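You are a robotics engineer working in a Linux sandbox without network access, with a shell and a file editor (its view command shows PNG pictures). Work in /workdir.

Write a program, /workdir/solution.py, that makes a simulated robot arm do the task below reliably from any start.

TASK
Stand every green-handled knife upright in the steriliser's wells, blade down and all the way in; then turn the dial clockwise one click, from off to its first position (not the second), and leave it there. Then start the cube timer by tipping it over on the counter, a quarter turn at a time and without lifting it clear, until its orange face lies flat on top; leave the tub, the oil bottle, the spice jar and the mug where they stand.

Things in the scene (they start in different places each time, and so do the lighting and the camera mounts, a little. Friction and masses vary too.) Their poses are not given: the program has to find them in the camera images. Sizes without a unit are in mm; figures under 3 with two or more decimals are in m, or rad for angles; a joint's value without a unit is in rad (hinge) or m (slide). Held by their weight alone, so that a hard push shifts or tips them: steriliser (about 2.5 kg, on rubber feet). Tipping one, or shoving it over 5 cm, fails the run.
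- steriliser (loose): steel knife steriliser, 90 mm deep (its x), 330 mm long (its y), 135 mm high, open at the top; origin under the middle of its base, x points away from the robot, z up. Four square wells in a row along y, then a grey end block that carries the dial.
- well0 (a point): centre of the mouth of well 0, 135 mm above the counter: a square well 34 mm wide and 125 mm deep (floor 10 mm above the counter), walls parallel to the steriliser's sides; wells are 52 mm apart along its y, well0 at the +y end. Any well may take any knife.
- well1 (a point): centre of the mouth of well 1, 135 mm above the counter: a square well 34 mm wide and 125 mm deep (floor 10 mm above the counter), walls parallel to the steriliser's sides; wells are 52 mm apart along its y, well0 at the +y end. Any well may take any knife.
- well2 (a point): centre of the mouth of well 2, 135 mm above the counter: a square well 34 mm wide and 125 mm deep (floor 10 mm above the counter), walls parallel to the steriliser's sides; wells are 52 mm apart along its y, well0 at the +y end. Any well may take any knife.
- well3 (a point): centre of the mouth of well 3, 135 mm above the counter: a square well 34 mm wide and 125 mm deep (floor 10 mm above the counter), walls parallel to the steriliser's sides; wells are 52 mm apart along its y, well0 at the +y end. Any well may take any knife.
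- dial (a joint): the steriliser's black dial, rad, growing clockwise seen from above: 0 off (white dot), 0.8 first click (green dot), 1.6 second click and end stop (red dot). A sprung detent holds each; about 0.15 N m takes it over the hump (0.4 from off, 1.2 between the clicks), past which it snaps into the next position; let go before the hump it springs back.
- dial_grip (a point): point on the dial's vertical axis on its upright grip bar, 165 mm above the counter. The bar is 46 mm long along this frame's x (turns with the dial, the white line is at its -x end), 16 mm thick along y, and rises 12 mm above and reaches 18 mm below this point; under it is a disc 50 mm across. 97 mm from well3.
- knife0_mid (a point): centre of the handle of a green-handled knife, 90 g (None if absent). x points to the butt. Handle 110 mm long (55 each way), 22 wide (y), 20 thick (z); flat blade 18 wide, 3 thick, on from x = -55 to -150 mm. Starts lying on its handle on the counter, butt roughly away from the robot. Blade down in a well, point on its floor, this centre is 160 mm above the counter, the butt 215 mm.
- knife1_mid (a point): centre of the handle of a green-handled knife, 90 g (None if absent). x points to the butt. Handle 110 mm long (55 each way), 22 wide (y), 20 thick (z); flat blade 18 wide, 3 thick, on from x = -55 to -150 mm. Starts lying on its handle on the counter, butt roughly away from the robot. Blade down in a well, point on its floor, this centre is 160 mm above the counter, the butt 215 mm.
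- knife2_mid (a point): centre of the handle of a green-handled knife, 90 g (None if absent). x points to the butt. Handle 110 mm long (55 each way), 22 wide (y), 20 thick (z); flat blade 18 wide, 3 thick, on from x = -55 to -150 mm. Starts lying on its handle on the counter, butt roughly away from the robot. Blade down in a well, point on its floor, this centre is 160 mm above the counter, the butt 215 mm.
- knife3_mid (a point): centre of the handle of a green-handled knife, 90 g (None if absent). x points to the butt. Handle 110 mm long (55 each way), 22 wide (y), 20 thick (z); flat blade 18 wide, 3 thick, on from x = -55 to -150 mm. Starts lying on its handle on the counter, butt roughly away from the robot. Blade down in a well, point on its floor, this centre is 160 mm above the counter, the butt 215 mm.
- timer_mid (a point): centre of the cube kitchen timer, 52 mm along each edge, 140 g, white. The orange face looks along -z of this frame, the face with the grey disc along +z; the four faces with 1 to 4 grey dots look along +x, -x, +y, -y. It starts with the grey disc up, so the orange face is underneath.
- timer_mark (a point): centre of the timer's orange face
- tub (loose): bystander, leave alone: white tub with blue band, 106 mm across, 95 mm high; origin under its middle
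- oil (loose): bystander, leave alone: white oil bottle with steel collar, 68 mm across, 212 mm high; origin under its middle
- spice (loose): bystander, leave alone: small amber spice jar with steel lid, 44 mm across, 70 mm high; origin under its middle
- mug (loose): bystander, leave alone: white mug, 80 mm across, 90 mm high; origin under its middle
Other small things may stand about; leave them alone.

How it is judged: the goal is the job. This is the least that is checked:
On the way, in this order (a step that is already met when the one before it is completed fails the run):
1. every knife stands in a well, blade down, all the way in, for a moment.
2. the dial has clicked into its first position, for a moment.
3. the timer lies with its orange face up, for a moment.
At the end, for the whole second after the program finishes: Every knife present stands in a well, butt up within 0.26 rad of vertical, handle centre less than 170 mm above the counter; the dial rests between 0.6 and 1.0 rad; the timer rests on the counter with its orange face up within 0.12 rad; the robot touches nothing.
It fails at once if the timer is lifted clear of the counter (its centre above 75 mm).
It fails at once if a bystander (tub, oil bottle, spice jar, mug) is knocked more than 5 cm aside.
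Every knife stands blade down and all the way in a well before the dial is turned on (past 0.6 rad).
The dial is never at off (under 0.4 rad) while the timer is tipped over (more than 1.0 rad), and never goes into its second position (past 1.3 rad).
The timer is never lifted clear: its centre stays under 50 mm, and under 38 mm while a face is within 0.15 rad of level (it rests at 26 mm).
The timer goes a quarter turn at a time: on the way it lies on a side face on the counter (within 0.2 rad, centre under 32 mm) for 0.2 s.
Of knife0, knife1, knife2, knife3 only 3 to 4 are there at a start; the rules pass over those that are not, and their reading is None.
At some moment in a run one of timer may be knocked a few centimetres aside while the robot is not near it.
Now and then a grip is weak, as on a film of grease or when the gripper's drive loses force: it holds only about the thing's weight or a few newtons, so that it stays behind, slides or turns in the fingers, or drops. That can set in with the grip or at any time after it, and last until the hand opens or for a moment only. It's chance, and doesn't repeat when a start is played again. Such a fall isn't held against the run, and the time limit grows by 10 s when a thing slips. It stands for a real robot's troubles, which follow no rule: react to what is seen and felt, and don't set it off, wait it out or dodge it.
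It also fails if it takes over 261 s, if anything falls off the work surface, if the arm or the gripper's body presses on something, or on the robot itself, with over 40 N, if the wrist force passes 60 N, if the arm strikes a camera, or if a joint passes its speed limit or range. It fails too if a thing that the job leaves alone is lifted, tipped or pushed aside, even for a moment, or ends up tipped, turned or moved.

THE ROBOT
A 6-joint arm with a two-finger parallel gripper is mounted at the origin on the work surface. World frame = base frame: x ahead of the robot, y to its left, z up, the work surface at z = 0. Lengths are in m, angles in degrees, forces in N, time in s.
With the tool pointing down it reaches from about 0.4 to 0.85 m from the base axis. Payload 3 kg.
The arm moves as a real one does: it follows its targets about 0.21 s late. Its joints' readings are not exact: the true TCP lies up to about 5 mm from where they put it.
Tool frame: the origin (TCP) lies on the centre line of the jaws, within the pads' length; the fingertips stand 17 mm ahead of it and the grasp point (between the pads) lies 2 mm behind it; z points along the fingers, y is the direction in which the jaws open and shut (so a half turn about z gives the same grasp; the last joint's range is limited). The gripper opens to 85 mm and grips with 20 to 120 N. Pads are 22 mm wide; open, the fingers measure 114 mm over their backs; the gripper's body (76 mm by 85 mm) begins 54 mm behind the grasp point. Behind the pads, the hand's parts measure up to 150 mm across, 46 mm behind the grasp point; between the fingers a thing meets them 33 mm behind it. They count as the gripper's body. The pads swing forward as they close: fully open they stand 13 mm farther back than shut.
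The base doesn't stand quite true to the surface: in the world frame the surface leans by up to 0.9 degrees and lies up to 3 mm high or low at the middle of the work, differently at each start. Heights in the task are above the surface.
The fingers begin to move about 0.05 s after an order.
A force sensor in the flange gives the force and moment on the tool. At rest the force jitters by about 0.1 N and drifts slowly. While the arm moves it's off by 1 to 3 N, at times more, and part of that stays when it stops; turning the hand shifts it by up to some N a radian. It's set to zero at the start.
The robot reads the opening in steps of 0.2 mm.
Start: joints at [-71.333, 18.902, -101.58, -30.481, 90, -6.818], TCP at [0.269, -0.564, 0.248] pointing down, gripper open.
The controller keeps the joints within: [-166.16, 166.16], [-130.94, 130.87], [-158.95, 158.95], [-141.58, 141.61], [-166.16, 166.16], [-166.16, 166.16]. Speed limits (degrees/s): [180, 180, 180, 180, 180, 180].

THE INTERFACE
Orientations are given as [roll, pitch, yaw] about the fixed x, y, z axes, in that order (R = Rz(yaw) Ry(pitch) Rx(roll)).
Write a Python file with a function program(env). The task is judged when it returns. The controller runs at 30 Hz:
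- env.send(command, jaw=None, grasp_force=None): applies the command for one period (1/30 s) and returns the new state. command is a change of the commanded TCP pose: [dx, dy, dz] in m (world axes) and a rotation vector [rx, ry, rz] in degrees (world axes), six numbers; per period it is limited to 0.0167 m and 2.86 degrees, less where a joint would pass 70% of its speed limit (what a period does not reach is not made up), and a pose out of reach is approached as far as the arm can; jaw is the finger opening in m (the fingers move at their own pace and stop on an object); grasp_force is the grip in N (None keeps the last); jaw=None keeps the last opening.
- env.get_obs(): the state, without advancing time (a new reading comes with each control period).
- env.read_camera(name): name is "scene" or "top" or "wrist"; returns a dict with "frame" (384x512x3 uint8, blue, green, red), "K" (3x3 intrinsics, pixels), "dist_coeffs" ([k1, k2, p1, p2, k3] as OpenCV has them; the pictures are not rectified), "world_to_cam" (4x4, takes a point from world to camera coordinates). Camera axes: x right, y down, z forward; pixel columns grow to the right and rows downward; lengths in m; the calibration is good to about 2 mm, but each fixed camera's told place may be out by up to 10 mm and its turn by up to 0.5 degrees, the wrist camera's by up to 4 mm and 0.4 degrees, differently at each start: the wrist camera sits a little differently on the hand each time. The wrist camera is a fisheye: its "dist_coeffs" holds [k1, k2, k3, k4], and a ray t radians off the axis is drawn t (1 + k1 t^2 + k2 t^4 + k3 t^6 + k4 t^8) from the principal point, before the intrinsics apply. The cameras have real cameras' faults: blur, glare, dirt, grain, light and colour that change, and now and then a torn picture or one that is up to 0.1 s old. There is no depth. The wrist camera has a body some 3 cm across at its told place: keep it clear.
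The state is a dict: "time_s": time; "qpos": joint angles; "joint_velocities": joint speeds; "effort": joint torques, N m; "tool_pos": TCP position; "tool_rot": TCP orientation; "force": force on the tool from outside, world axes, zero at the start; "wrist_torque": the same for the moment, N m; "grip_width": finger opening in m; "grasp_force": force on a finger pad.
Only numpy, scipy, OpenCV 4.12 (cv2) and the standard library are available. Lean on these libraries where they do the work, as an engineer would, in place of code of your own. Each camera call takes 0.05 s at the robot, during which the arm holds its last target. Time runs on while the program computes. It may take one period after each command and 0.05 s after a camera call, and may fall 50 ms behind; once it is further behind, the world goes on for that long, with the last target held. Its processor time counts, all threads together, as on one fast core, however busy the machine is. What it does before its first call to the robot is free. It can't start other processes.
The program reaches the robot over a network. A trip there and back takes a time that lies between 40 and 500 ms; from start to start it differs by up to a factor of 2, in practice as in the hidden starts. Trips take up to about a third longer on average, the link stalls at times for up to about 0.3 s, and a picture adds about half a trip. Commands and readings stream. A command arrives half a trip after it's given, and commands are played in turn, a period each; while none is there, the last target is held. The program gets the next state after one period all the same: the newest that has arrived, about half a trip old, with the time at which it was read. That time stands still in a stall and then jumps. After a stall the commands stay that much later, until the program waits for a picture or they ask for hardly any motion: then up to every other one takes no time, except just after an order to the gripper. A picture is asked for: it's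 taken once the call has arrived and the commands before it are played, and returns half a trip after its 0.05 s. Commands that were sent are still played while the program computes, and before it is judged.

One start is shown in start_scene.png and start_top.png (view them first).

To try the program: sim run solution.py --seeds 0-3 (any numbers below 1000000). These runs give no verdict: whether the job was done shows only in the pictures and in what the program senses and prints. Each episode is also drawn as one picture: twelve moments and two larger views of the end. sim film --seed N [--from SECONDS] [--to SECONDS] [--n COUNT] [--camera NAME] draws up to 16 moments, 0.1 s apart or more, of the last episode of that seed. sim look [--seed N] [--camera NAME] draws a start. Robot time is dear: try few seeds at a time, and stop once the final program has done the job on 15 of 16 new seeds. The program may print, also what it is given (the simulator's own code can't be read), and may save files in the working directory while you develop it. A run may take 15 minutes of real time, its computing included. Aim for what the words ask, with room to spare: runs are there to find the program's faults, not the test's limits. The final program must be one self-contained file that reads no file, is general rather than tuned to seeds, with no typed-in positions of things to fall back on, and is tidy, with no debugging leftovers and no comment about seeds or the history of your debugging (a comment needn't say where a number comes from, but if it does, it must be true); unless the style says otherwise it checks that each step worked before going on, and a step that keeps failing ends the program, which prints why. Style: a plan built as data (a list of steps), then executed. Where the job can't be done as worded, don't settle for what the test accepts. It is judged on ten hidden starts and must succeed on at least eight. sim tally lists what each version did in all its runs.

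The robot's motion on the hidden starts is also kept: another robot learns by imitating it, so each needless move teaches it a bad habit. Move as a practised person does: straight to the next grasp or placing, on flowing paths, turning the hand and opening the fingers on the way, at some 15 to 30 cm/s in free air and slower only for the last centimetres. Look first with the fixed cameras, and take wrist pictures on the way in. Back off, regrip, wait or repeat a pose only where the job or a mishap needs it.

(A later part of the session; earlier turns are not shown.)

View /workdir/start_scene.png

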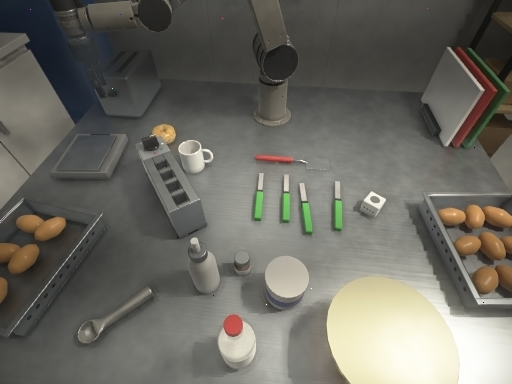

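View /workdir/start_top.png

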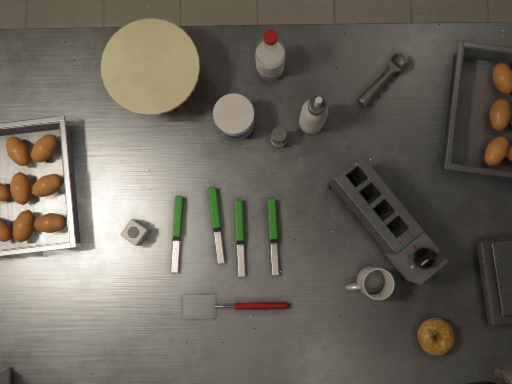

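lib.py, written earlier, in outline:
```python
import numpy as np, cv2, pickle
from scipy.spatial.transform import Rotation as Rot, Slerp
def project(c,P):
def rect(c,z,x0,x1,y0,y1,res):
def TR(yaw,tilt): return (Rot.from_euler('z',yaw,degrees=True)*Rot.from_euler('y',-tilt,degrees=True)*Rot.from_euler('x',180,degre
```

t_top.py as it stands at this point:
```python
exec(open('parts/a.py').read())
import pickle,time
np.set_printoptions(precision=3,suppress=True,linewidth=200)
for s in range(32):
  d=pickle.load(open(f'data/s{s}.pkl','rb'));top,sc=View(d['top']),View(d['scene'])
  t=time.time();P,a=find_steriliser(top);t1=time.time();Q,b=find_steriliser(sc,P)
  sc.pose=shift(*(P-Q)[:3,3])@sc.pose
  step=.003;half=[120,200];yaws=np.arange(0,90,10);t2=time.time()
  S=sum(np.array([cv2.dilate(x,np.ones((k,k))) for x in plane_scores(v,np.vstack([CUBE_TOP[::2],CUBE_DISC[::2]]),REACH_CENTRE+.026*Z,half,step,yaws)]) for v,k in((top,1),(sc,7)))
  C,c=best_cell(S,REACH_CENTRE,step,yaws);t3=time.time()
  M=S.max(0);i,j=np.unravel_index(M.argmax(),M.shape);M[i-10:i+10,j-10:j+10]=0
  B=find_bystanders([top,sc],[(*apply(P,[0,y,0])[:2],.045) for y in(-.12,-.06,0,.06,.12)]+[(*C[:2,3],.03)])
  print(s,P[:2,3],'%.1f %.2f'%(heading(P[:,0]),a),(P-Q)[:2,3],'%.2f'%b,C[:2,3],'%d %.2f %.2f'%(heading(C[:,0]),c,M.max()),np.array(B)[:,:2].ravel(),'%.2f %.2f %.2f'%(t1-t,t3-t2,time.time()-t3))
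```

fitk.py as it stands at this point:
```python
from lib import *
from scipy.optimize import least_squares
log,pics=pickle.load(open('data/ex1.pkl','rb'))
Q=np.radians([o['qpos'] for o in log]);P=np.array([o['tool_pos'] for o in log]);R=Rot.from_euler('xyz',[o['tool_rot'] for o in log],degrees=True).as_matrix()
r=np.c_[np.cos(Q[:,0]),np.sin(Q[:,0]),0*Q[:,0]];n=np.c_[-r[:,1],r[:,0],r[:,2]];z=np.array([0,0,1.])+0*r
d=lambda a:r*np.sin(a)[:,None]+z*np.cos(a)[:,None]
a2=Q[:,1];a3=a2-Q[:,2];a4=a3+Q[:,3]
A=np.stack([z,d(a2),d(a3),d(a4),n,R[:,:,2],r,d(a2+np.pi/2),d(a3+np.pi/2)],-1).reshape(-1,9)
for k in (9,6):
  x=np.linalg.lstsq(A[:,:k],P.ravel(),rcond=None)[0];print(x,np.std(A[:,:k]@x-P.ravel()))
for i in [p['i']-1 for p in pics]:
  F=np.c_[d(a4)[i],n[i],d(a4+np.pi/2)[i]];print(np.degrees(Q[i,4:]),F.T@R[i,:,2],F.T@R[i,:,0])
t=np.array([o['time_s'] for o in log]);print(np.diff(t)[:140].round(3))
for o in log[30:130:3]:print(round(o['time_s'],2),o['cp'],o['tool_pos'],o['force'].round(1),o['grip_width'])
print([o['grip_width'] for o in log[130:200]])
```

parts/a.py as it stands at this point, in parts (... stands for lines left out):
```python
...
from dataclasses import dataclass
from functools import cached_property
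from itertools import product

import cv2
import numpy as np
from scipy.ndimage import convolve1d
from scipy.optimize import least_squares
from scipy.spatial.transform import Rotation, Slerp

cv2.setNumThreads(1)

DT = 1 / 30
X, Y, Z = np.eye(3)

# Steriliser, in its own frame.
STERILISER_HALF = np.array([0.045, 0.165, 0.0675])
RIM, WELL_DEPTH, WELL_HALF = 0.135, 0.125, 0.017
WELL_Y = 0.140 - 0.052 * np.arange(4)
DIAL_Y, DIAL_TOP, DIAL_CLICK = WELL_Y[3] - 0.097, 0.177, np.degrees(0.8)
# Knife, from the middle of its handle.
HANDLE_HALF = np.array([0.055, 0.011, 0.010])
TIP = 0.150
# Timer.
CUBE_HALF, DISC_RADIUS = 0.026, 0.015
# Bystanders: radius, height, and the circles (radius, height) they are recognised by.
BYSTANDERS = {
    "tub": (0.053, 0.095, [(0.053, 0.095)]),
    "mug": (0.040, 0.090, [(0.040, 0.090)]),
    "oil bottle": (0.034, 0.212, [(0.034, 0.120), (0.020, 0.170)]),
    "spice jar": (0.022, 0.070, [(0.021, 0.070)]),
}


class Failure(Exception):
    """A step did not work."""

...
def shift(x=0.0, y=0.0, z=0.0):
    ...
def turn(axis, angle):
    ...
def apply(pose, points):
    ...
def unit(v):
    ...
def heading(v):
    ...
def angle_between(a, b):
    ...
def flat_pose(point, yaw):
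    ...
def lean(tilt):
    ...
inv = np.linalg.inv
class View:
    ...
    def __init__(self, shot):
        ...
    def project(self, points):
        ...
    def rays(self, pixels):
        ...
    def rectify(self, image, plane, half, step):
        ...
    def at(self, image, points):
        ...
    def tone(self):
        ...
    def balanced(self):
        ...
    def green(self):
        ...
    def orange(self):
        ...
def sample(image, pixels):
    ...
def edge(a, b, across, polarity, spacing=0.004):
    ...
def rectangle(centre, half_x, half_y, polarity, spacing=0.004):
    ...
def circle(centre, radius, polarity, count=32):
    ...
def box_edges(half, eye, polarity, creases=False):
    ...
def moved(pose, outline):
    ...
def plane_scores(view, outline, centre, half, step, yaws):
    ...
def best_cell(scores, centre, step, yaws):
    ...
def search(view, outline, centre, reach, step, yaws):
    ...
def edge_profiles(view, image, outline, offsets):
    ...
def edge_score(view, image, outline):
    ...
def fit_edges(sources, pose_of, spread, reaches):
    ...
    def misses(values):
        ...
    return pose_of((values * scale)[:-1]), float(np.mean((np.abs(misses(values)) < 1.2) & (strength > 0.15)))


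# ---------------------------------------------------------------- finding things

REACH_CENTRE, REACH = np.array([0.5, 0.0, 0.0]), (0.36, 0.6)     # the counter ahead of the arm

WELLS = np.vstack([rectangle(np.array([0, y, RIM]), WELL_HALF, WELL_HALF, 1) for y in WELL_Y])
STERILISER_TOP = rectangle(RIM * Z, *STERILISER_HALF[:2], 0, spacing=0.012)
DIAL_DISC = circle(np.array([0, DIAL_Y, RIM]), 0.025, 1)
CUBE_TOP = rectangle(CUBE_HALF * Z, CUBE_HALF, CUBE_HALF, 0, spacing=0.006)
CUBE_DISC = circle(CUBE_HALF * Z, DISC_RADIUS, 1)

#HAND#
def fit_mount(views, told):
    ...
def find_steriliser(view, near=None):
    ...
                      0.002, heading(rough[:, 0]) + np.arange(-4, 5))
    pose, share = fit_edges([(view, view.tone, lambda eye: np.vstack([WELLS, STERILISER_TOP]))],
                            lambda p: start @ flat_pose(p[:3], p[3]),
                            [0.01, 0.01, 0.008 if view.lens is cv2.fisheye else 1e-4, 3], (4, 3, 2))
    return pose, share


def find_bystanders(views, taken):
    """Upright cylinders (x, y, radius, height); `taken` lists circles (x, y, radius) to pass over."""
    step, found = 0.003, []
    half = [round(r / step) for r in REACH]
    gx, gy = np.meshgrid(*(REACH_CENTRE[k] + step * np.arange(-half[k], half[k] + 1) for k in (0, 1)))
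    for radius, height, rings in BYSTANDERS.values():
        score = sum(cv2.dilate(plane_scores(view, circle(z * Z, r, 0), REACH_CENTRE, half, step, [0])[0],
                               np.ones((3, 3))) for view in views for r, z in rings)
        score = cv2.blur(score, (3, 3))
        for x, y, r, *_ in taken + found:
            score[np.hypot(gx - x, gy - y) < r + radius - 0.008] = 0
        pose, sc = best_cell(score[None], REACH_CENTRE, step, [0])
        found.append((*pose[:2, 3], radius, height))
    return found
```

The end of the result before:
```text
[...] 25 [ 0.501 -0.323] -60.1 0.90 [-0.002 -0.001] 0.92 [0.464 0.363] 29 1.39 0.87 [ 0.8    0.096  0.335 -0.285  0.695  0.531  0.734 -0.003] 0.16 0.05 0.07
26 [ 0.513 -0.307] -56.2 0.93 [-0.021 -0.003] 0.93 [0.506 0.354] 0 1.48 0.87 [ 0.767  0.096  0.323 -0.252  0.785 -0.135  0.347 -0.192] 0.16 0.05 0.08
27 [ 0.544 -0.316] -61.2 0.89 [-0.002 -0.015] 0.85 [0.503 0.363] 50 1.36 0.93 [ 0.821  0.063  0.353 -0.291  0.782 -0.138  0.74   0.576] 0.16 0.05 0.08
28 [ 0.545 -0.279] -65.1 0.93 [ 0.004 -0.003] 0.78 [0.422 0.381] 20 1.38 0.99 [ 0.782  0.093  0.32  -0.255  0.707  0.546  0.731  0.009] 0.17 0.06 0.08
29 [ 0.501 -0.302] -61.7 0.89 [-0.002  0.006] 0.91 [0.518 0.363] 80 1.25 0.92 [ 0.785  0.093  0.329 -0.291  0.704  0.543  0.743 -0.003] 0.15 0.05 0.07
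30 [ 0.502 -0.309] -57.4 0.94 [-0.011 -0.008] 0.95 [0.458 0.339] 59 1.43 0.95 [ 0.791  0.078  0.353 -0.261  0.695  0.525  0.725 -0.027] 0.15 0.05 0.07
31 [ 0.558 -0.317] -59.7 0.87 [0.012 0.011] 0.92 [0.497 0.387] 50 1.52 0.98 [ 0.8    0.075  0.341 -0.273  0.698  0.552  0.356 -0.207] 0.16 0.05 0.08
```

```bash
cd /workdir; cat > t2.py <<'E'
exec(open('parts/a.py').read())
import pickle,time
np.set_printoptions(precision=2,suppress=True,linewidth=200)
V=[]
for s in range(0,32,2):
  d=pickle.load(open(f'data/s{s}.pkl','rb'));top,sc=View(d['top']),View(d['scene'])
  P,a=find_steriliser(top);Q,b=find_steriliser(sc,P);sc.pose=shift(*(P-Q)[:3,3])@sc.pose;V.append((top,sc))
for c,rs,zs in(([.785,-.12,0],np.arange(.008,.038,.003),np.arange(0.06,.22,.015)),([.74,-.005,0],np.arange(.016,.026,.002),np.arange(0,.085,.01)),([.47,.37,0],np.arange(.012,.019,.001),[.052])):
  print(rs*1e3)
  for z in zs: print('%.3f'%z,np.array([np.mean([sum(cv2.dilate(plane_scores(v,circle(z*Z,r,0),np.array(c),[20,14],.003,[0])[0],np.ones((2,2))) for v in vs).max() for vs in V]) for r in rs]))
log,pics=pickle.load(open('data/ex1.pkl','rb'))
P=flat_pose([.534,-.313,0],-66.2);out=[]
for k,n in((0,'wrist'),(0,'early'),(6,'wrist'),(3,'wrist')):
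  v=View(pics[k][n]);v.pose=v.pose@shift(-.00168,-.00155,-.00058);Q,a=find_steriliser(v,P);print(Q[:3,3]*1e3,heading(Q[:,0]),a)
  if n=='wrist' and k!=3:
    I=v.rectify(v.frame,Q@shift(z=RIM)@turn(Z,90),(511,160),1/3000)
    for x,y,*_ in np.vstack([WELLS,STERILISER_TOP,DIAL_DISC]): cv2.circle(I,(round(511+y*3000),round(160-x*3000)),1,(0,0,255),-1)
    out.append(np.pad(I,((0,0),(0,1),(0,0))))
out=[np.hstack(out)]
import lib
ims=[]
for k,n in((1,'scene'),(4,'top'),(8,'scene'),(5,'scene')):
  v=View(pics[k][n]);o=pics[k]['obs'];R=Rotation.from_euler('xyz',o['tool_rot'],degrees=True).as_matrix();p=o['tool_pos']
  q,j4=lib.ik(p,R);nn=turn(Z,q[0])[:3,1];w=p-.2099*R[:,2]
  S=[(j4,.05),(j4-.05*nn,.05),(j4-.1*nn,.05),((j4+w)/2,.04),(w,.045),(w-.03*R[:,2],.04),(p-.15*R[:,2],.042),(p-.095*R[:,2],.045)]
  I=cv2.resize(v.frame,None,fx=2,fy=2,interpolation=cv2.INTER_CUBIC)
  for c,r in S:
    u=v.project(c[None])[0];cv2.circle(I,tuple((u*2).astype(int).tolist()),int(2*r*v.K[0,0]/apply(inv(v.pose),c)[2]),(0,255,255),1)
  ims.append(I)
out+=[np.hstack(ims[:2]),np.hstack(ims[2:])[:450]]
cv2.imwrite('m.png',np.vstack(out))
E
python3 t2.py
```

View /workdir/m.png

```text
[ 8. 11. 14. 17. 20. 23. 26. 29. 32. 35.]
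0.060 [0.66 0.59 0.49 0.5  0.52 0.54 0.55 0.52 0.55 0.58]
0.075 [0.68 0.58 0.51 0.52 0.54 0.55 0.52 0.5  0.52 0.55]
0.090 [0.69 0.59 0.53 0.53 0.55 0.53 0.48 0.46 0.49 0.52]
0.105 [0.71 0.63 0.56 0.54 0.55 0.56 0.5  0.46 0.48 0.5 ]
0.120 [0.77 0.66 0.58 0.56 0.57 0.56 0.5  0.48 0.47 0.46]
0.135 [0.79 0.67 0.6  0.57 0.6  0.57 0.49 0.46 0.44 0.42]
0.150 [0.81 0.65 0.58 0.56 0.6  0.56 0.5  0.48 0.46 0.44]
0.165 [0.88 0.71 0.68 0.65 0.7  0.64 0.51 0.49 0.47 0.47]
0.180 [0.96 0.81 0.75 0.7  0.67 0.57 0.52 0.5  0.47 0.43]
0.195 [0.94 0.72 0.64 0.59 0.57 0.52 0.5  0.49 0.44 0.41]
0.210 [1.26 0.85 0.62 0.56 0.53 0.49 0.47 0.47 0.45 0.43]
[16. 18. 20. 22. 24.]
0.000 [0.69 0.83 0.81 0.77 0.67]
0.010 [0.7  0.87 0.81 0.76 0.66]
0.020 [0.71 0.86 0.79 0.74 0.65]
0.030 [0.68 0.83 0.76 0.72 0.66]
0.040 [0.67 0.8  0.76 0.74 0.65]
0.050 [0.75 0.82 0.76 0.73 0.62]
0.060 [0.85 0.95 0.78 0.72 0.58]
0.070 [0.86 0.99 0.77 0.71 0.57]
0.080 [0.74 0.84 0.68 0.64 0.54]
[12. 13. 14. 15. 16. 17. 18.]
0.052 [1.34 1.38 1.43 1.41 1.41 1.27 1.19]
[ 535.79 -313.05    3.75] -66.48236842891527 0.7772277227722773
[ 535.74 -313.05    4.41] -66.51971415794357 0.7970297029702971
[ 537.52 -313.78    2.19] -66.26956663287767 0.7970297029702971
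[ 534.55 -311.23    2.08] -66.85375893117964 0.8118811881188119
```

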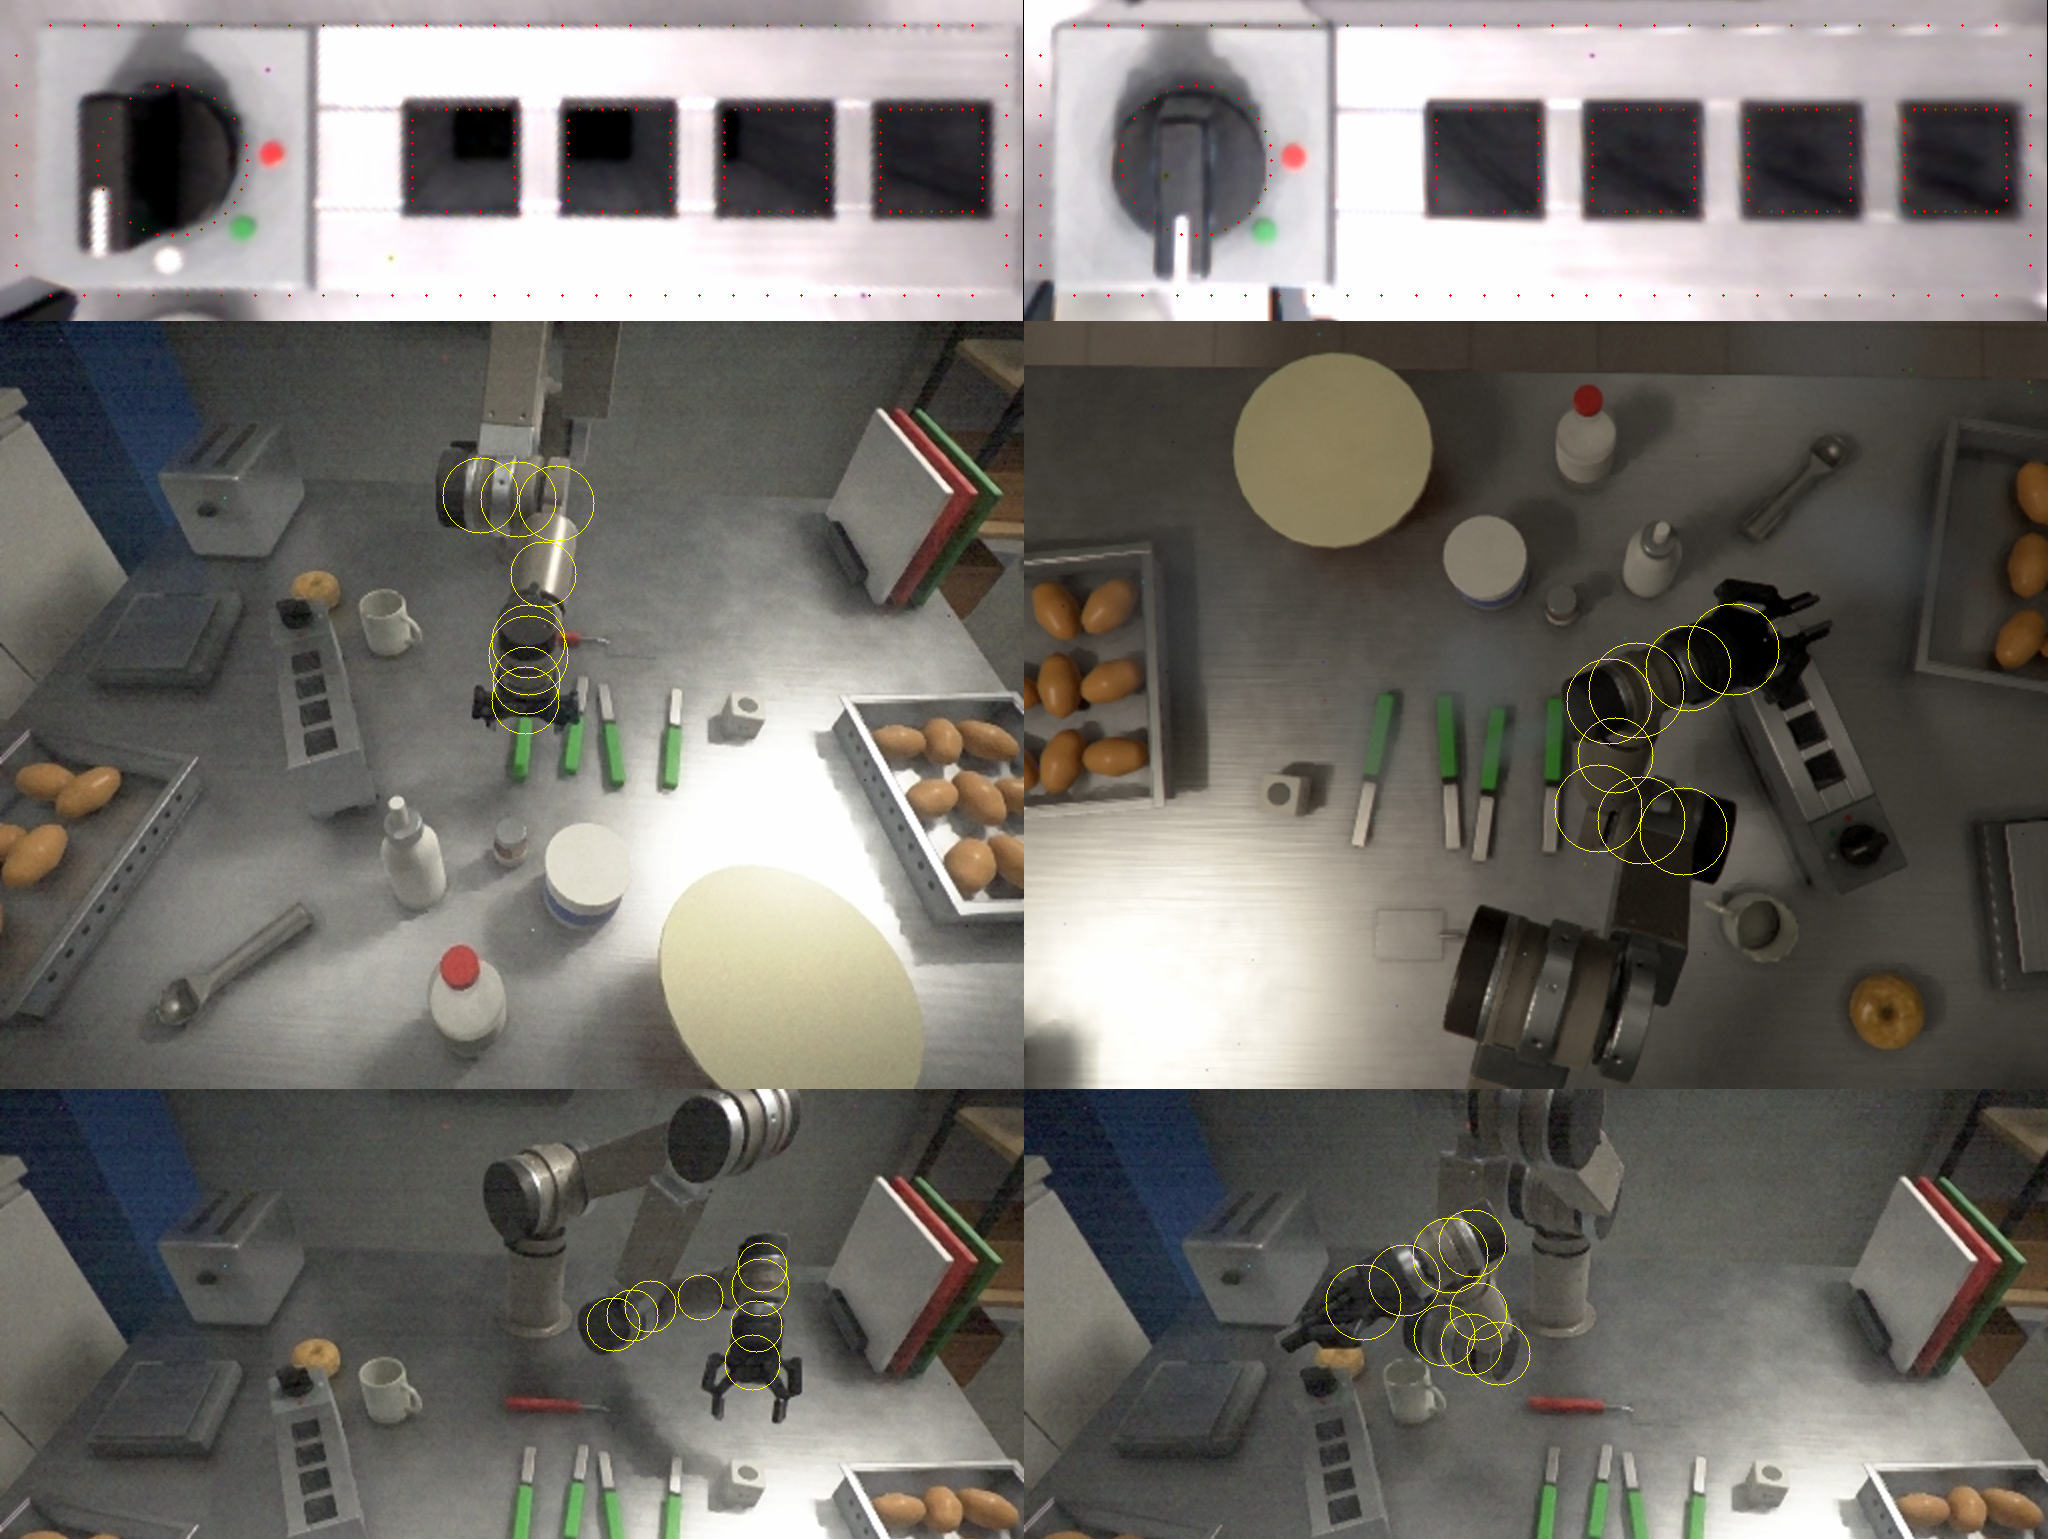

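```bash
cd /workdir; python3 - <<'E'
s=open('parts/a.py').read()
s=s.replace("RIM, WELL_DEPTH, WELL_HALF = 0.135, 0.125, 0.017\nWELL_Y = 0.140","RIM, WELL_DEPTH = 0.135, 0.125\nMOUTH_HALF = 0.020                   # a well with its dark lip, as it shows in a picture\nWELL_Y = 0.135").replace("WELL_HALF, WELL_HALF","MOUTH_HALF, MOUTH_HALF")
s=s.replace("[(0.034, 0.120), (0.020, 0.170)]","[(0.008, 0.212), (0.012, 0.180), (0.020, 0.165)]").replace("[(0.021, 0.070)]","[(0.018, 0.070), (0.018, 0.060), (0.018, 0.008)]")
s=s.replace("from scipy.spatial.transform import Rotation, Slerp","from scipy.spatial.transform import Rotation")
s=s.replace("#HAND#","""# Straight stretches of the open gripper's outline as the wrist camera sees it, left to
# right: both ends, in mm in the tool frame.
HAND_EDGES = [
    (13.5, -65.7, -96.2, 13.5, -71.7, -53.9), (13.5, -60.0, -50.1, 13.5, -54.2, -47.9),
    (11.0, -48.6, -2.1, 11.0, -43.1, -1.7), (5.4, -43.7, 4.0, -13.0, -44.1, 4.0),
    (-11.0, -43.1, -1.1, -11.0, -43.0, -17.7), (-17.5, -44.1, -11.8, -17.5, -24.4, -34.3),
    (30.0, -14.3, -78.8, 30.0, -9.4, -78.7), (30.0, -8.8, -78.8, 30.0, -4.7, -79.9),
    (30.0, -3.7, -79.9, 30.0, 1.0, -78.5), (30.0, 1.4, -78.4, 30.0, 5.9, -78.7),
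    (-17.5, 37.0, -36.5, -17.5, 45.7, -26.2), (-11.0, 42.1, -30.5, -11.0, 42.3, -0.1),
    (-12.1, 43.4, 4.0, 6.7, 42.1, 4.0), (11.0, 41.4, -0.9, 11.0, 48.0, -1.6),
    (13.5, 52.4, -47.2, 13.5, 58.0, -49.3), (13.5, 69.0, -52.6, 13.5, 65.5, -95.7),
]""")
s=s[:s.index("def find_bystanders")]+'''def counter_grid(step):
    """Half size in cells, and the x and y of each cell, of a grid over the counter."""
    half = [round(r / step) for r in REACH]
    return half, *np.meshgrid(*(REACH_CENTRE[k] + step * np.arange(-half[k], half[k] + 1) for k in (0, 1)))


def away_from_colour(top, half, step):
    """Mask of the counter that leaves out orange and brown things and their surroundings."""
    colour = top.rectify(top.orange, shift(*REACH_CENTRE) @ shift(z=0.05), half, step)
    colour = cv2.erode(colour, np.ones((7, 7)))
    return cv2.distanceTransform((colour < 0.5).astype(np.uint8), cv2.DIST_L2, 3) * step > 0.045


def find_bystanders(top, scene, taken):
    """Upright cylinders (x, y, radius, height); `taken` lists circles (x, y, radius) to pass over."""
    step, found = 0.003, []
    half, gx, gy = counter_grid(step)
    allowed = away_from_colour(top, half, step) & (np.hypot(gx, gy) < 0.88)
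    for radius, height, rings in BYSTANDERS.values():
        score = sum(cv2.dilate(sum(plane_scores(view, circle(z * Z, r, 0), REACH_CENTRE, half, step, [0])[0]
                                   for r, z in rings), np.ones((3, 3))) for view in (top, scene))
        score = cv2.blur(score, (2, 2)) * allowed
        for x, y, r, *_ in taken + found:
            score[np.hypot(gx - x, gy - y) < r + radius - 0.005] = 0
        pose, _ = best_cell(score[None], REACH_CENTRE, step, [0])
        found.append((*pose[:2, 3], radius, height))
    return found


def cube_outline(eye, disc):
    edges = box_edges(np.full(3, CUBE_HALF), eye, 0, creases=True)
    return np.vstack([edges, CUBE_DISC]) if disc else edges


def fit_timer(view, start, disc, height_spread):
    return fit_edges([(view, view.tone, lambda eye: cube_outline(eye, disc))],
                     lambda p: start @ flat_pose(p[:3], p[3]), [0.006, 0.006, height_spread, 8],
                     (4, 3, 2) if view.lens is cv2.fisheye else (2, 1.5))


def find_timer(top, scene, taken):
    """The timer with its grey disc up, anywhere on the counter."""
    step, yaws = 0.003, np.arange(0, 90, 10)
    half, gx, gy = counter_grid(step)
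    centre, outline = REACH_CENTRE + CUBE_HALF * Z, np.vstack([CUBE_TOP[::2], CUBE_DISC])
    above, aside = (plane_scores(view, outline, centre, half, step, yaws) for view in (top, scene))
    scores = (above + [cv2.dilate(s, np.ones((7, 7))) for s in aside]) * away_from_colour(top, half, step)
    for x, y, r in taken:
        scores[:, np.hypot(gx - x, gy - y) < r + CUBE_HALF] = 0
    return fit_timer(top, best_cell(scores, centre, step, yaws)[0], True, 1e-4)


def find_timer_near(view, guess, disc):
    outline = np.vstack([CUBE_TOP, CUBE_DISC]) if disc else CUBE_TOP
    step, yaws = 0.002, np.arange(0, 90, 5)
    scores = plane_scores(view, outline, guess[:3, 3], (45, 45), step, yaws)
    starts = []
    for _ in range(12):
        starts.append(best_cell(scores, guess[:3, 3], step, yaws)[0])
        k, row, column = np.unravel_index(scores.argmax(), scores.shape)
        scores[max(k - 1, 0):k + 2, max(row - 2, 0):row + 3, max(column - 2, 0):column + 3] = -1
    start = max(starts, key=lambda pose: edge_score(
        view, view.tone, moved(pose, cube_outline(apply(inv(pose), view.pose[:3, 3]), disc))))
    return fit_timer(view, start, disc, 0.004 if view.lens is cv2.fisheye else 1e-4)


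def face_points(cube, normal):
    """Points spread over the middle of the cube's face with this normal (in its own frame)."""
    u, v = np.roll(normal, 1), np.roll(normal, 2)
    steps = np.linspace(-0.012, 0.012, 5)
    return apply(cube, [CUBE_HALF * normal + a * u + b * v for a, b in product(steps, steps)])


def shows_orange(view, cube, normal):
    facing = apply(inv(cube), view.pose[:3, 3]) @ normal > 2 * CUBE_HALF
    return facing and view.at(view.orange, face_points(cube, normal)).mean() > 0.6


def disc_score(view, cube):
    """How well the grey disc matches on the +z face of this pose, give or take a few mm."""
    steps = np.arange(-0.006, 0.0061, 0.0015)
    return max(edge_score(view, view.tone, moved(cube @ shift(x, y), CUBE_DISC))
               for x, y in product(steps, steps))


def knife_pose(middle, to_butt):
    along = unit(to_butt)
    across = unit(np.cross(Z, along))
    pose = shift(*middle)
    pose[:3, :3] = np.c_[along, across, np.cross(along, across)]
    return pose


def handle_outline(eye):
    return box_edges(HANDLE_HALF, eye, -1)


HANDLE_AXIS = np.outer(np.linspace(-0.05, 0.05, 11), X)


def green_bars(view, image, centre, reach, step):
    """The ends of each handle-sized green bar, on the level plane through `centre`."""
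    half = [round(r / step) for r in reach]
    flat = np.clip(view.rectify(image, shift(*centre), half, step) / 2 - 0.5, 0, 1)
    span = np.arange(-round(0.062 / step), round(0.062 / step) + 1) * step
    cells = np.dstack(np.meshgrid(*(step * np.arange(-h, h + 1) for h in half)))
    yaws, kernels, bars = np.arange(0, 180, 6), [], []
    for yaw in yaws:
        u, v = np.abs(np.dstack(np.meshgrid(span, span)) @ turn(Z, yaw)[:2, :2]).transpose(2, 0, 1)
        inside, around = (u < 0.055) & (v < 0.011), (u < 0.061) & (v < 0.019)
        kernels.append(((1.2 * inside - 0.2 * around) / inside.sum()).astype(np.float32))
    while len(bars) < len(WELL_Y):
        x, y, w, h = cv2.boundingRect(cv2.dilate(cv2.erode((flat > 0.5).astype(np.uint8), np.ones((4, 4))),
                                                 np.ones((15, 15))))
        if w == 0:
            break
        scores = np.array([cv2.filter2D(flat[y:y + h, x:x + w], -1, k, borderType=cv2.BORDER_CONSTANT)
                           for k in kernels])
        if scores.max() < 0.33:
            break
        k, row, column = np.unravel_index(scores.argmax(), scores.shape)
        pose = flat_pose(centre + [*cells[y + row, x + column], 0], yaws[k])
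        u, v = ((cells - cells[y + row, x + column]) @ pose[:2, :2]).transpose(2, 0, 1)
        spine = u[(np.abs(u) < 0.066) & (np.abs(v) < 0.011) & (flat > 0.3)]
        bars.append(apply(pose, [spine.min() * X, spine.max() * X]))
        flat[(np.abs(u) < 0.066) & (np.abs(v) < 0.015)] = 0
    return bars


def blade_score(views, knife):
    """How much a dark bolster and a blade show where this pose puts them."""
    blade = [edge([-0.068, y, 0], [-TIP, y, 0], Y, 0) for y in (-0.009, 0.009)]
    bolster = edge([-0.064, -0.008, 0.003], [-0.064, 0.008, 0.003], -X, 1, 0.001)
    outline = moved(knife, np.vstack([*blade, bolster]))
    return sum(max(edge_score(view, view.tone, moved(shift(x, y), outline))
                   for x, y in product((-0.003, 0, 0.003), repeat=2)) for view in views)


def find_knives(top, scene, standing):
    """Poses of the knives that lie about; `standing` are the poses of those already in wells."""
    images = []
    for view in (top, scene):
        image = view.green.copy()
        for pose in standing:
            corners = apply(pose, list(product((-0.025, 0.062), (-0.022, 0.022), (-0.028, 0.028))))
            cv2.fillConvexPoly(image, cv2.convexHull(view.project(corners).round().astype(np.int32)), 0)
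        images.append(image)
    eye, knives = top.pose[:3, 3], []
    heights = np.array(list(product(np.arange(0.01, 0.2, 0.009), repeat=2)))
    for ends in green_bars(top, images[0], REACH_CENTRE + 0.015 * Z, REACH, 0.003):
        # Each end may be at any height on its ray: the scene camera tells which.
        options = eye + (ends - eye) * ((eye[2] - heights) / (eye[2] - 0.015))[..., None]
        points = np.linspace(options[:, 0], options[:, 1], 12, axis=1)[:, 1:-1]
        seen = np.minimum(scene.at(images[1], points) / 4, 1).reshape(len(heights), -1).mean(axis=1)
        length = np.linalg.norm(options[:, 1] - options[:, 0], axis=1)
        merit = seen - np.maximum(np.abs(length - 0.112) - 0.006, 0) / 0.05 - heights.min(axis=1)
        merit[0] += 0.45
        a, b = options[merit.argmax()]
        knives.append(max((knife_pose((a + b) / 2, d) for d in (b - a, a - b)),
                          key=lambda pose: blade_score((top, scene), pose)))
    return knives


def fit_knife(view, guess, free):
    """Refine a lying knife's pose in a wrist picture; `free` if it may not lie flat on the counter."""
    plane = guess @ shift(z=0.004)
    flat = np.clip(view.rectify(view.green, plane, (50, 28), 0.002) / 4, 0, 1)
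    bar = np.pad(np.ones((12, 56), np.float32), 4, constant_values=-0.5)
    match = cv2.matchTemplate(flat, bar, cv2.TM_CCORR) / (12 * 56)
    dy, dx = 0.002 * (np.indices(match.shape) - (np.array(match.shape)[:, None, None] - 1) / 2)
    best = (match - 100 * (dx ** 2 + dy ** 2)).argmax()
    start = guess @ shift(dx.flat[best], dy.flat[best])
    return fit_edges([(view, view.green, handle_outline)],
                     lambda p: start @ flat_pose(p[:3], p[3]) @ turn(Y, p[4]),
                     [0.01, 0.01, 0.01, 6, 10 if free else 0.3], (10, 6, 3, 2))


def fit_held_knife(views, tool, held, widely):
    """A held knife's pose in the tool frame: between the pads it can only slide and pivot."""
    def pose_of(p):
        return tool @ shift(z=0.008) @ turn(Y, p[3]) @ shift(z=-0.008) @ held @ shift(*p[:3])

    def beyond_fingers(eye):
        outline = handle_outline(eye)
        return outline[apply(inv(tool) @ pose_of(start), outline[:, :3])[:, 0] > -0.015]

    start = np.zeros(4)
    if widely:
        inside = np.array(list(product(np.linspace(-0.051, 0.051, 14), (-0.008, 0.008), (-0.007, 0.007))))
        outside = np.array([*product(np.linspace(-0.05, 0.05, 6), (-0.015, 0.015), (-0.016, 0.016)),
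                            *product((-0.068, -0.063, 0.063, 0.068), (-0.005, 0.005), (-0.008, 0.008))])
        options = np.array(list(product(np.arange(-0.054, 0.055, 0.006), [0], (-0.005, 0, 0.005),
                                        np.arange(-48, 49, 4))))
        poses = np.array([pose_of(p) for p in options])
        merit = 0
        for view, (points, sign) in product(views, ((inside, 1), (outside, -0.7))):
            world = points @ poses[:, :3, :3].transpose(0, 2, 1) + poses[:, None, :3, 3]
            pixels = view.project(world).reshape(len(options), -1, 2)
            merit += sign * np.minimum(sample(view.green, pixels) / 4, 1).mean(axis=1)
        start = options[merit.argmax()]
    sources = [(view, view.green, beyond_fingers if view.lens is cv2.fisheye else handle_outline)
               for view in views]
    pose, share = fit_edges(sources, lambda p: pose_of(start + p), [0.008, 0.001, 0.003, 5], (8, 4, 2))
    return inv(tool) @ pose, share


def read_dial(view, dial):
    """The dial's angle, clockwise from off, from the white line on its bar; and the line's contrast."""
    line = np.outer(np.linspace(-0.019, -0.007, 7), X)
    options = list(product(np.arange(-10, 101, 2.5), np.arange(-0.002, 0.0021, 0.001)))
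    points = [apply(dial @ turn(Z, -angle), [line + (y + side) * Y for side in (0, -0.005, 0.005)])
              for angle, y in options]
    tone = view.at(view.tone, np.array(points)).reshape(len(options), 3, -1)
    contrast = (tone[:, 0] - tone[:, 1:].max(axis=1)).mean(axis=1)
    return options[contrast.argmax()][0], float(contrast.max())

'''
open('parts/a.py','w').write(s)
E
cat > t_top.py <<'E'
exec(open('parts/a.py').read())
import pickle,time
np.set_printoptions(precision=3,suppress=True,linewidth=250)
for s in range(32):
  d=pickle.load(open(f'data/s{s}.pkl','rb'));top,sc=View(d['top']),View(d['scene'])
  t=time.time();P,a=find_steriliser(top);Q,b=find_steriliser(sc,P)
  sc.pose=shift(*(P-Q)[:3,3])@sc.pose
  tk=[(*apply(P,[0,y,0])[:2],.06) for y in(-.12,-.06,0,.06,.12)]
  C,c=find_timer(top,sc,tk);t1=time.time()
  K=find_knives(top,sc,[]);t2=time.time()
  B=find_bystanders(top,sc,tk+[(*C[:2,3],.05)]+[(*apply(k,[x,0,0])[:2],.02) for k in K for x in (-.14,-.1,-.05,0,.05)])
  print(s,'%.2f %.2f'%(a,b),C[:2,3],'%d %.2f'%(heading(C[:,0]),c),np.array(B)[:,:2].ravel(),['%.3f %.3f %.2f %d'%(*k[:3,3],heading(k[:,0])) for k in sorted(K,key=lambda k:k[1,3])],'%.2f %.2f'%(t2-t1,time.time()-t))
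E
python3 t_top.py
```

```text
0 0.96 0.93 [0.486 0.364] 83 0.85 [ 0.788  0.102  0.323 -0.258  0.794 -0.117  0.74   0.   ] ['0.564 0.009 0.01 -6', '0.550 0.090 0.01 -6', '0.565 0.154 0.01 6', '0.569 0.244 0.01 -11'] 0.16 0.69
1 0.96 0.87 [0.511 0.384] 9 1.00 [ 0.797  0.111  0.32  -0.246  0.767 -0.114  0.743  0.003] ['0.530 0.009 0.01 0', '0.542 0.081 0.01 0', '0.521 0.250 0.01 -6'] 0.10 0.60
2 0.94 0.91 [0.458 0.387] 70 0.99 [ 0.812  0.105  0.329 -0.288  0.797 -0.129  0.752 -0.015] ['0.557 0.006 0.01 -6', '0.541 0.085 0.01 -6', '0.548 0.166 0.01 -6', '0.575 0.247 0.01 6'] 0.14 0.66
3 0.96 0.92 [0.509 0.361] 4 1.00 [ 0.803  0.099  0.356 -0.282  0.779 -0.126  0.737 -0.009] ['0.557 0.066 0.01 -6', '0.541 0.154 0.01 -6', '0.532 0.238 0.01 5'] 0.09 0.56
4 0.98 0.96 [0.467 0.367] 76 1.00 [ 0.815  0.102  0.35  -0.27   0.788 -0.117  0.731 -0.012] ['0.545 0.000 0.01 0', '0.537 0.169 0.01 -6', '0.565 0.250 0.01 5'] 0.11 0.56
5 0.93 0.98 [0.491 0.379] 52 0.94 [ 0.797  0.09   0.32  -0.252  0.803 -0.135  0.749 -0.006] ['0.523 -0.003 0.01 6', '0.523 0.090 0.01 -6', '0.541 0.241 0.01 -6'] 0.11 0.58
6 1.00 0.96 [0.494 0.364] 42 1.00 [ 0.797  0.105  0.356 -0.273  0.812 -0.138  0.749  0.   ] ['0.552 0.069 0.01 -6', '0.518 0.169 0.01 5', '0.521 0.232 0.01 6'] 0.11 0.64
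7 0.94 0.93 [0.421 0.362] 59 0.98 [ 0.782  0.075  0.338 -0.261  0.785 -0.153  0.746 -0.003] ['0.536 0.006 0.01 6', '0.560 0.076 0.01 12', '0.569 0.244 0.01 6'] 0.10 0.62
8 0.97 0.91 [0.422 0.347] 52 0.97 [ 0.785  0.075  0.341 -0.282  0.788 -0.129  0.737 -0.018] ['0.563 -0.009 0.01 -6', '0.524 0.075 0.01 6', '0.529 0.147 0.01 -6', '0.533 0.235 0.01 -6'] 0.15 0.68
9 0.95 0.98 [0.518 0.387] 18 0.97 [ 0.806  0.108  0.35  -0.261  0.785 -0.102  0.761  0.003] ['0.564 0.015 0.01 6', '0.530 0.084 0.01 -6', '0.530 0.172 0.01 6', '0.545 0.250 0.01 6'] 0.13 0.71
10 0.97 0.94 [0.469 0.363] 37 0.91 [ 0.812  0.096  0.341 -0.282  0.773 -0.138  0.734 -0.009] ['0.538 0.094 0.01 6', '0.545 0.172 0.01 5', '0.524 0.250 0.01 5'] 0.10 0.62
11 0.97 0.96 [0.443 0.367] 16 1.00 [ 0.77   0.108  0.323 -0.249  0.782 -0.138  0.74  -0.003] ['0.518 0.009 0.01 5', '0.557 0.081 0.01 0', '0.541 0.157 0.01 -6', '0.542 0.241 0.01 0'] 0.15 0.70
12 0.99 0.95 [0.427 0.39 ] 39 0.99 [ 0.809  0.084  0.344 -0.252  0.767 -0.105  0.755  0.003] ['0.536 0.003 0.01 0', '0.565 0.096 0.01 0', '0.525 0.163 0.01 -6', '0.544 0.256 0.01 -6'] 0.13 0.64
13 0.93 0.98 [0.504 0.396] 34 0.96 [ 0.821  0.099  0.35  -0.246  0.812 -0.132  0.74   0.003] ['0.576 0.099 0.01 -11', '0.533 0.169 0.01 0', '0.556 0.241 0.01 5'] 0.11 0.64
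14 0.97 0.97 [0.45  0.372] 83 1.00 [ 0.782  0.093  0.326 -0.261  0.785 -0.135  0.737 -0.015] ['0.570 0.015 0.01 6', '0.530 0.093 0.01 -6', '0.567 0.253 0.01 -6'] 0.12 0.63
15 0.95 0.87 [0.496 0.379] 29 0.94 [ 0.782  0.078  0.344 -0.249  0.782 -0.144  0.743 -0.015] ['0.548 -0.006 0.01 -6', '0.543 0.091 0.01 5', '0.548 0.172 0.01 5', '0.539 0.238 0.01 5'] 0.15 0.67
16 0.97 0.99 [0.451 0.369] 66 0.99 [ 0.803  0.069  0.353 -0.267  0.8   -0.117  0.719 -0.003] ['0.543 -0.018 0.01 6', '0.514 0.078 0.01 6', '0.521 0.156 0.01 -6', '0.545 0.229 0.01 5'] 0.13 0.64
17 0.95 1.00 [0.501 0.386] 77 0.97 [ 0.791  0.087  0.338 -0.261  0.779 -0.132  0.713 -0.006] ['0.545 0.078 0.01 -6', '0.513 0.178 0.01 5', '0.539 0.250 0.01 -6'] 0.10 0.58
18 0.93 0.94 [0.515 0.353] 17 0.94 [ 0.797  0.108  0.329 -0.282  0.803 -0.141  0.752  0.003] ['0.572 0.006 0.01 5', '0.547 0.075 0.01 5', '0.560 0.247 0.01 -6'] 0.13 0.65
19 0.99 1.00 [0.503 0.375] 76 1.00 [ 0.791  0.114  0.329 -0.246  0.794 -0.105  0.749 -0.015] ['0.544 0.012 0.01 0', '0.548 0.172 0.01 5', '0.548 0.247 0.01 0'] 0.10 0.63
20 0.99 0.97 [0.487 0.363] 17 0.98 [ 0.794  0.09   0.362 -0.285  0.803 -0.15   0.74  -0.012] ['0.540 -0.015 0.01 -6', '0.553 0.072 0.01 6', '0.533 0.144 0.01 5', '0.559 0.223 0.01 -6'] 0.15 0.70
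21 0.96 0.91 [0.458 0.376] 36 0.97 [ 0.824  0.099  0.353 -0.285  0.794 -0.135  0.758 -0.003] ['0.563 0.018 0.01 -6', '0.580 0.093 0.01 6', '0.581 0.166 0.01 -6', '0.542 0.244 0.01 6'] 0.15 0.68
22 0.94 0.97 [0.459 0.377] 12 0.98 [ 0.803  0.102  0.341 -0.264  0.77  -0.144  0.752 -0.006] ['0.539 0.009 0.01 5', '0.524 0.081 0.01 6', '0.539 0.157 0.01 6', '0.538 0.229 0.01 -6'] 0.13 0.66
23 0.99 1.00 [0.426 0.373] 43 0.97 [ 0.815  0.084  0.335 -0.282  0.791 -0.123  0.752 -0.006] ['0.554 0.003 0.01 6', '0.526 0.157 0.01 -6', '0.552 0.238 0.01 -6'] 0.09 0.53
24 0.91 0.96 [0.417 0.384] 28 0.93 [ 0.782  0.117  0.329 -0.267  0.77  -0.132  0.731 -0.006] ['0.542 0.012 0.01 0', '0.551 0.096 0.01 -6', '0.560 0.163 0.01 -6', '0.514 0.247 0.01 0'] 0.13 0.61
25 0.93 0.93 [0.463 0.365] 24 0.97 [ 0.803  0.099  0.335 -0.285  0.779 -0.129  0.308 -0.234] ['0.513 -0.009 0.01 5', '0.518 0.072 0.01 -6', '0.529 0.163 0.01 6', '0.541 0.241 0.01 0'] 0.13 0.62
26 0.97 0.96 [0.507 0.354] -4 0.98 [ 0.77   0.096  0.326 -0.252  0.785 -0.135  0.722 -0.012] ['0.550 0.006 0.01 -6', '0.538 0.078 0.01 6', '0.559 0.166 0.01 -6', '0.537 0.250 0.01 -6'] 0.13 0.60
27 0.92 0.88 [0.502 0.364] 49 0.99 [ 0.824  0.066  0.356 -0.288  0.773 -0.141  0.743 -0.006] ['0.542 0.084 0.01 -6', '0.570 0.163 0.01 -6', '0.565 0.232 0.01 -5'] 0.09 0.57
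28 0.99 0.82 [0.422 0.383] 14 0.99 [ 0.782  0.093  0.32  -0.255  0.809 -0.117  0.734  0.012] ['0.543 0.096 0.01 5', '0.557 0.160 0.01 -6', '0.524 0.250 0.01 6'] 0.10 0.57
29 0.94 0.96 [0.516 0.365] 82 0.87 [ 0.785  0.093  0.329 -0.291  0.791 -0.147  0.746 -0.003] ['0.527 -0.012 0.01 0', '0.521 0.072 0.01 6', '0.568 0.166 0.01 -6', '0.562 0.235 0.01 0'] 0.13 0.61
30 0.99 0.99 [0.455 0.34 ] 67 0.97 [ 0.794  0.078  0.356 -0.261  0.764 -0.147  0.728 -0.024] ['0.551 0.003 0.01 6', '0.531 0.075 0.01 -6', '0.541 0.238 0.01 5'] 0.10 0.57
31 0.97 0.95 [0.496 0.389] 54 1.00 [ 0.803  0.078  0.344 -0.27   0.806 -0.12   0.764 -0.018] ['0.565 -0.006 0.01 -6', '0.580 0.081 0.01 5', '0.545 0.241 0.01 6'] 0.11 0.59
```

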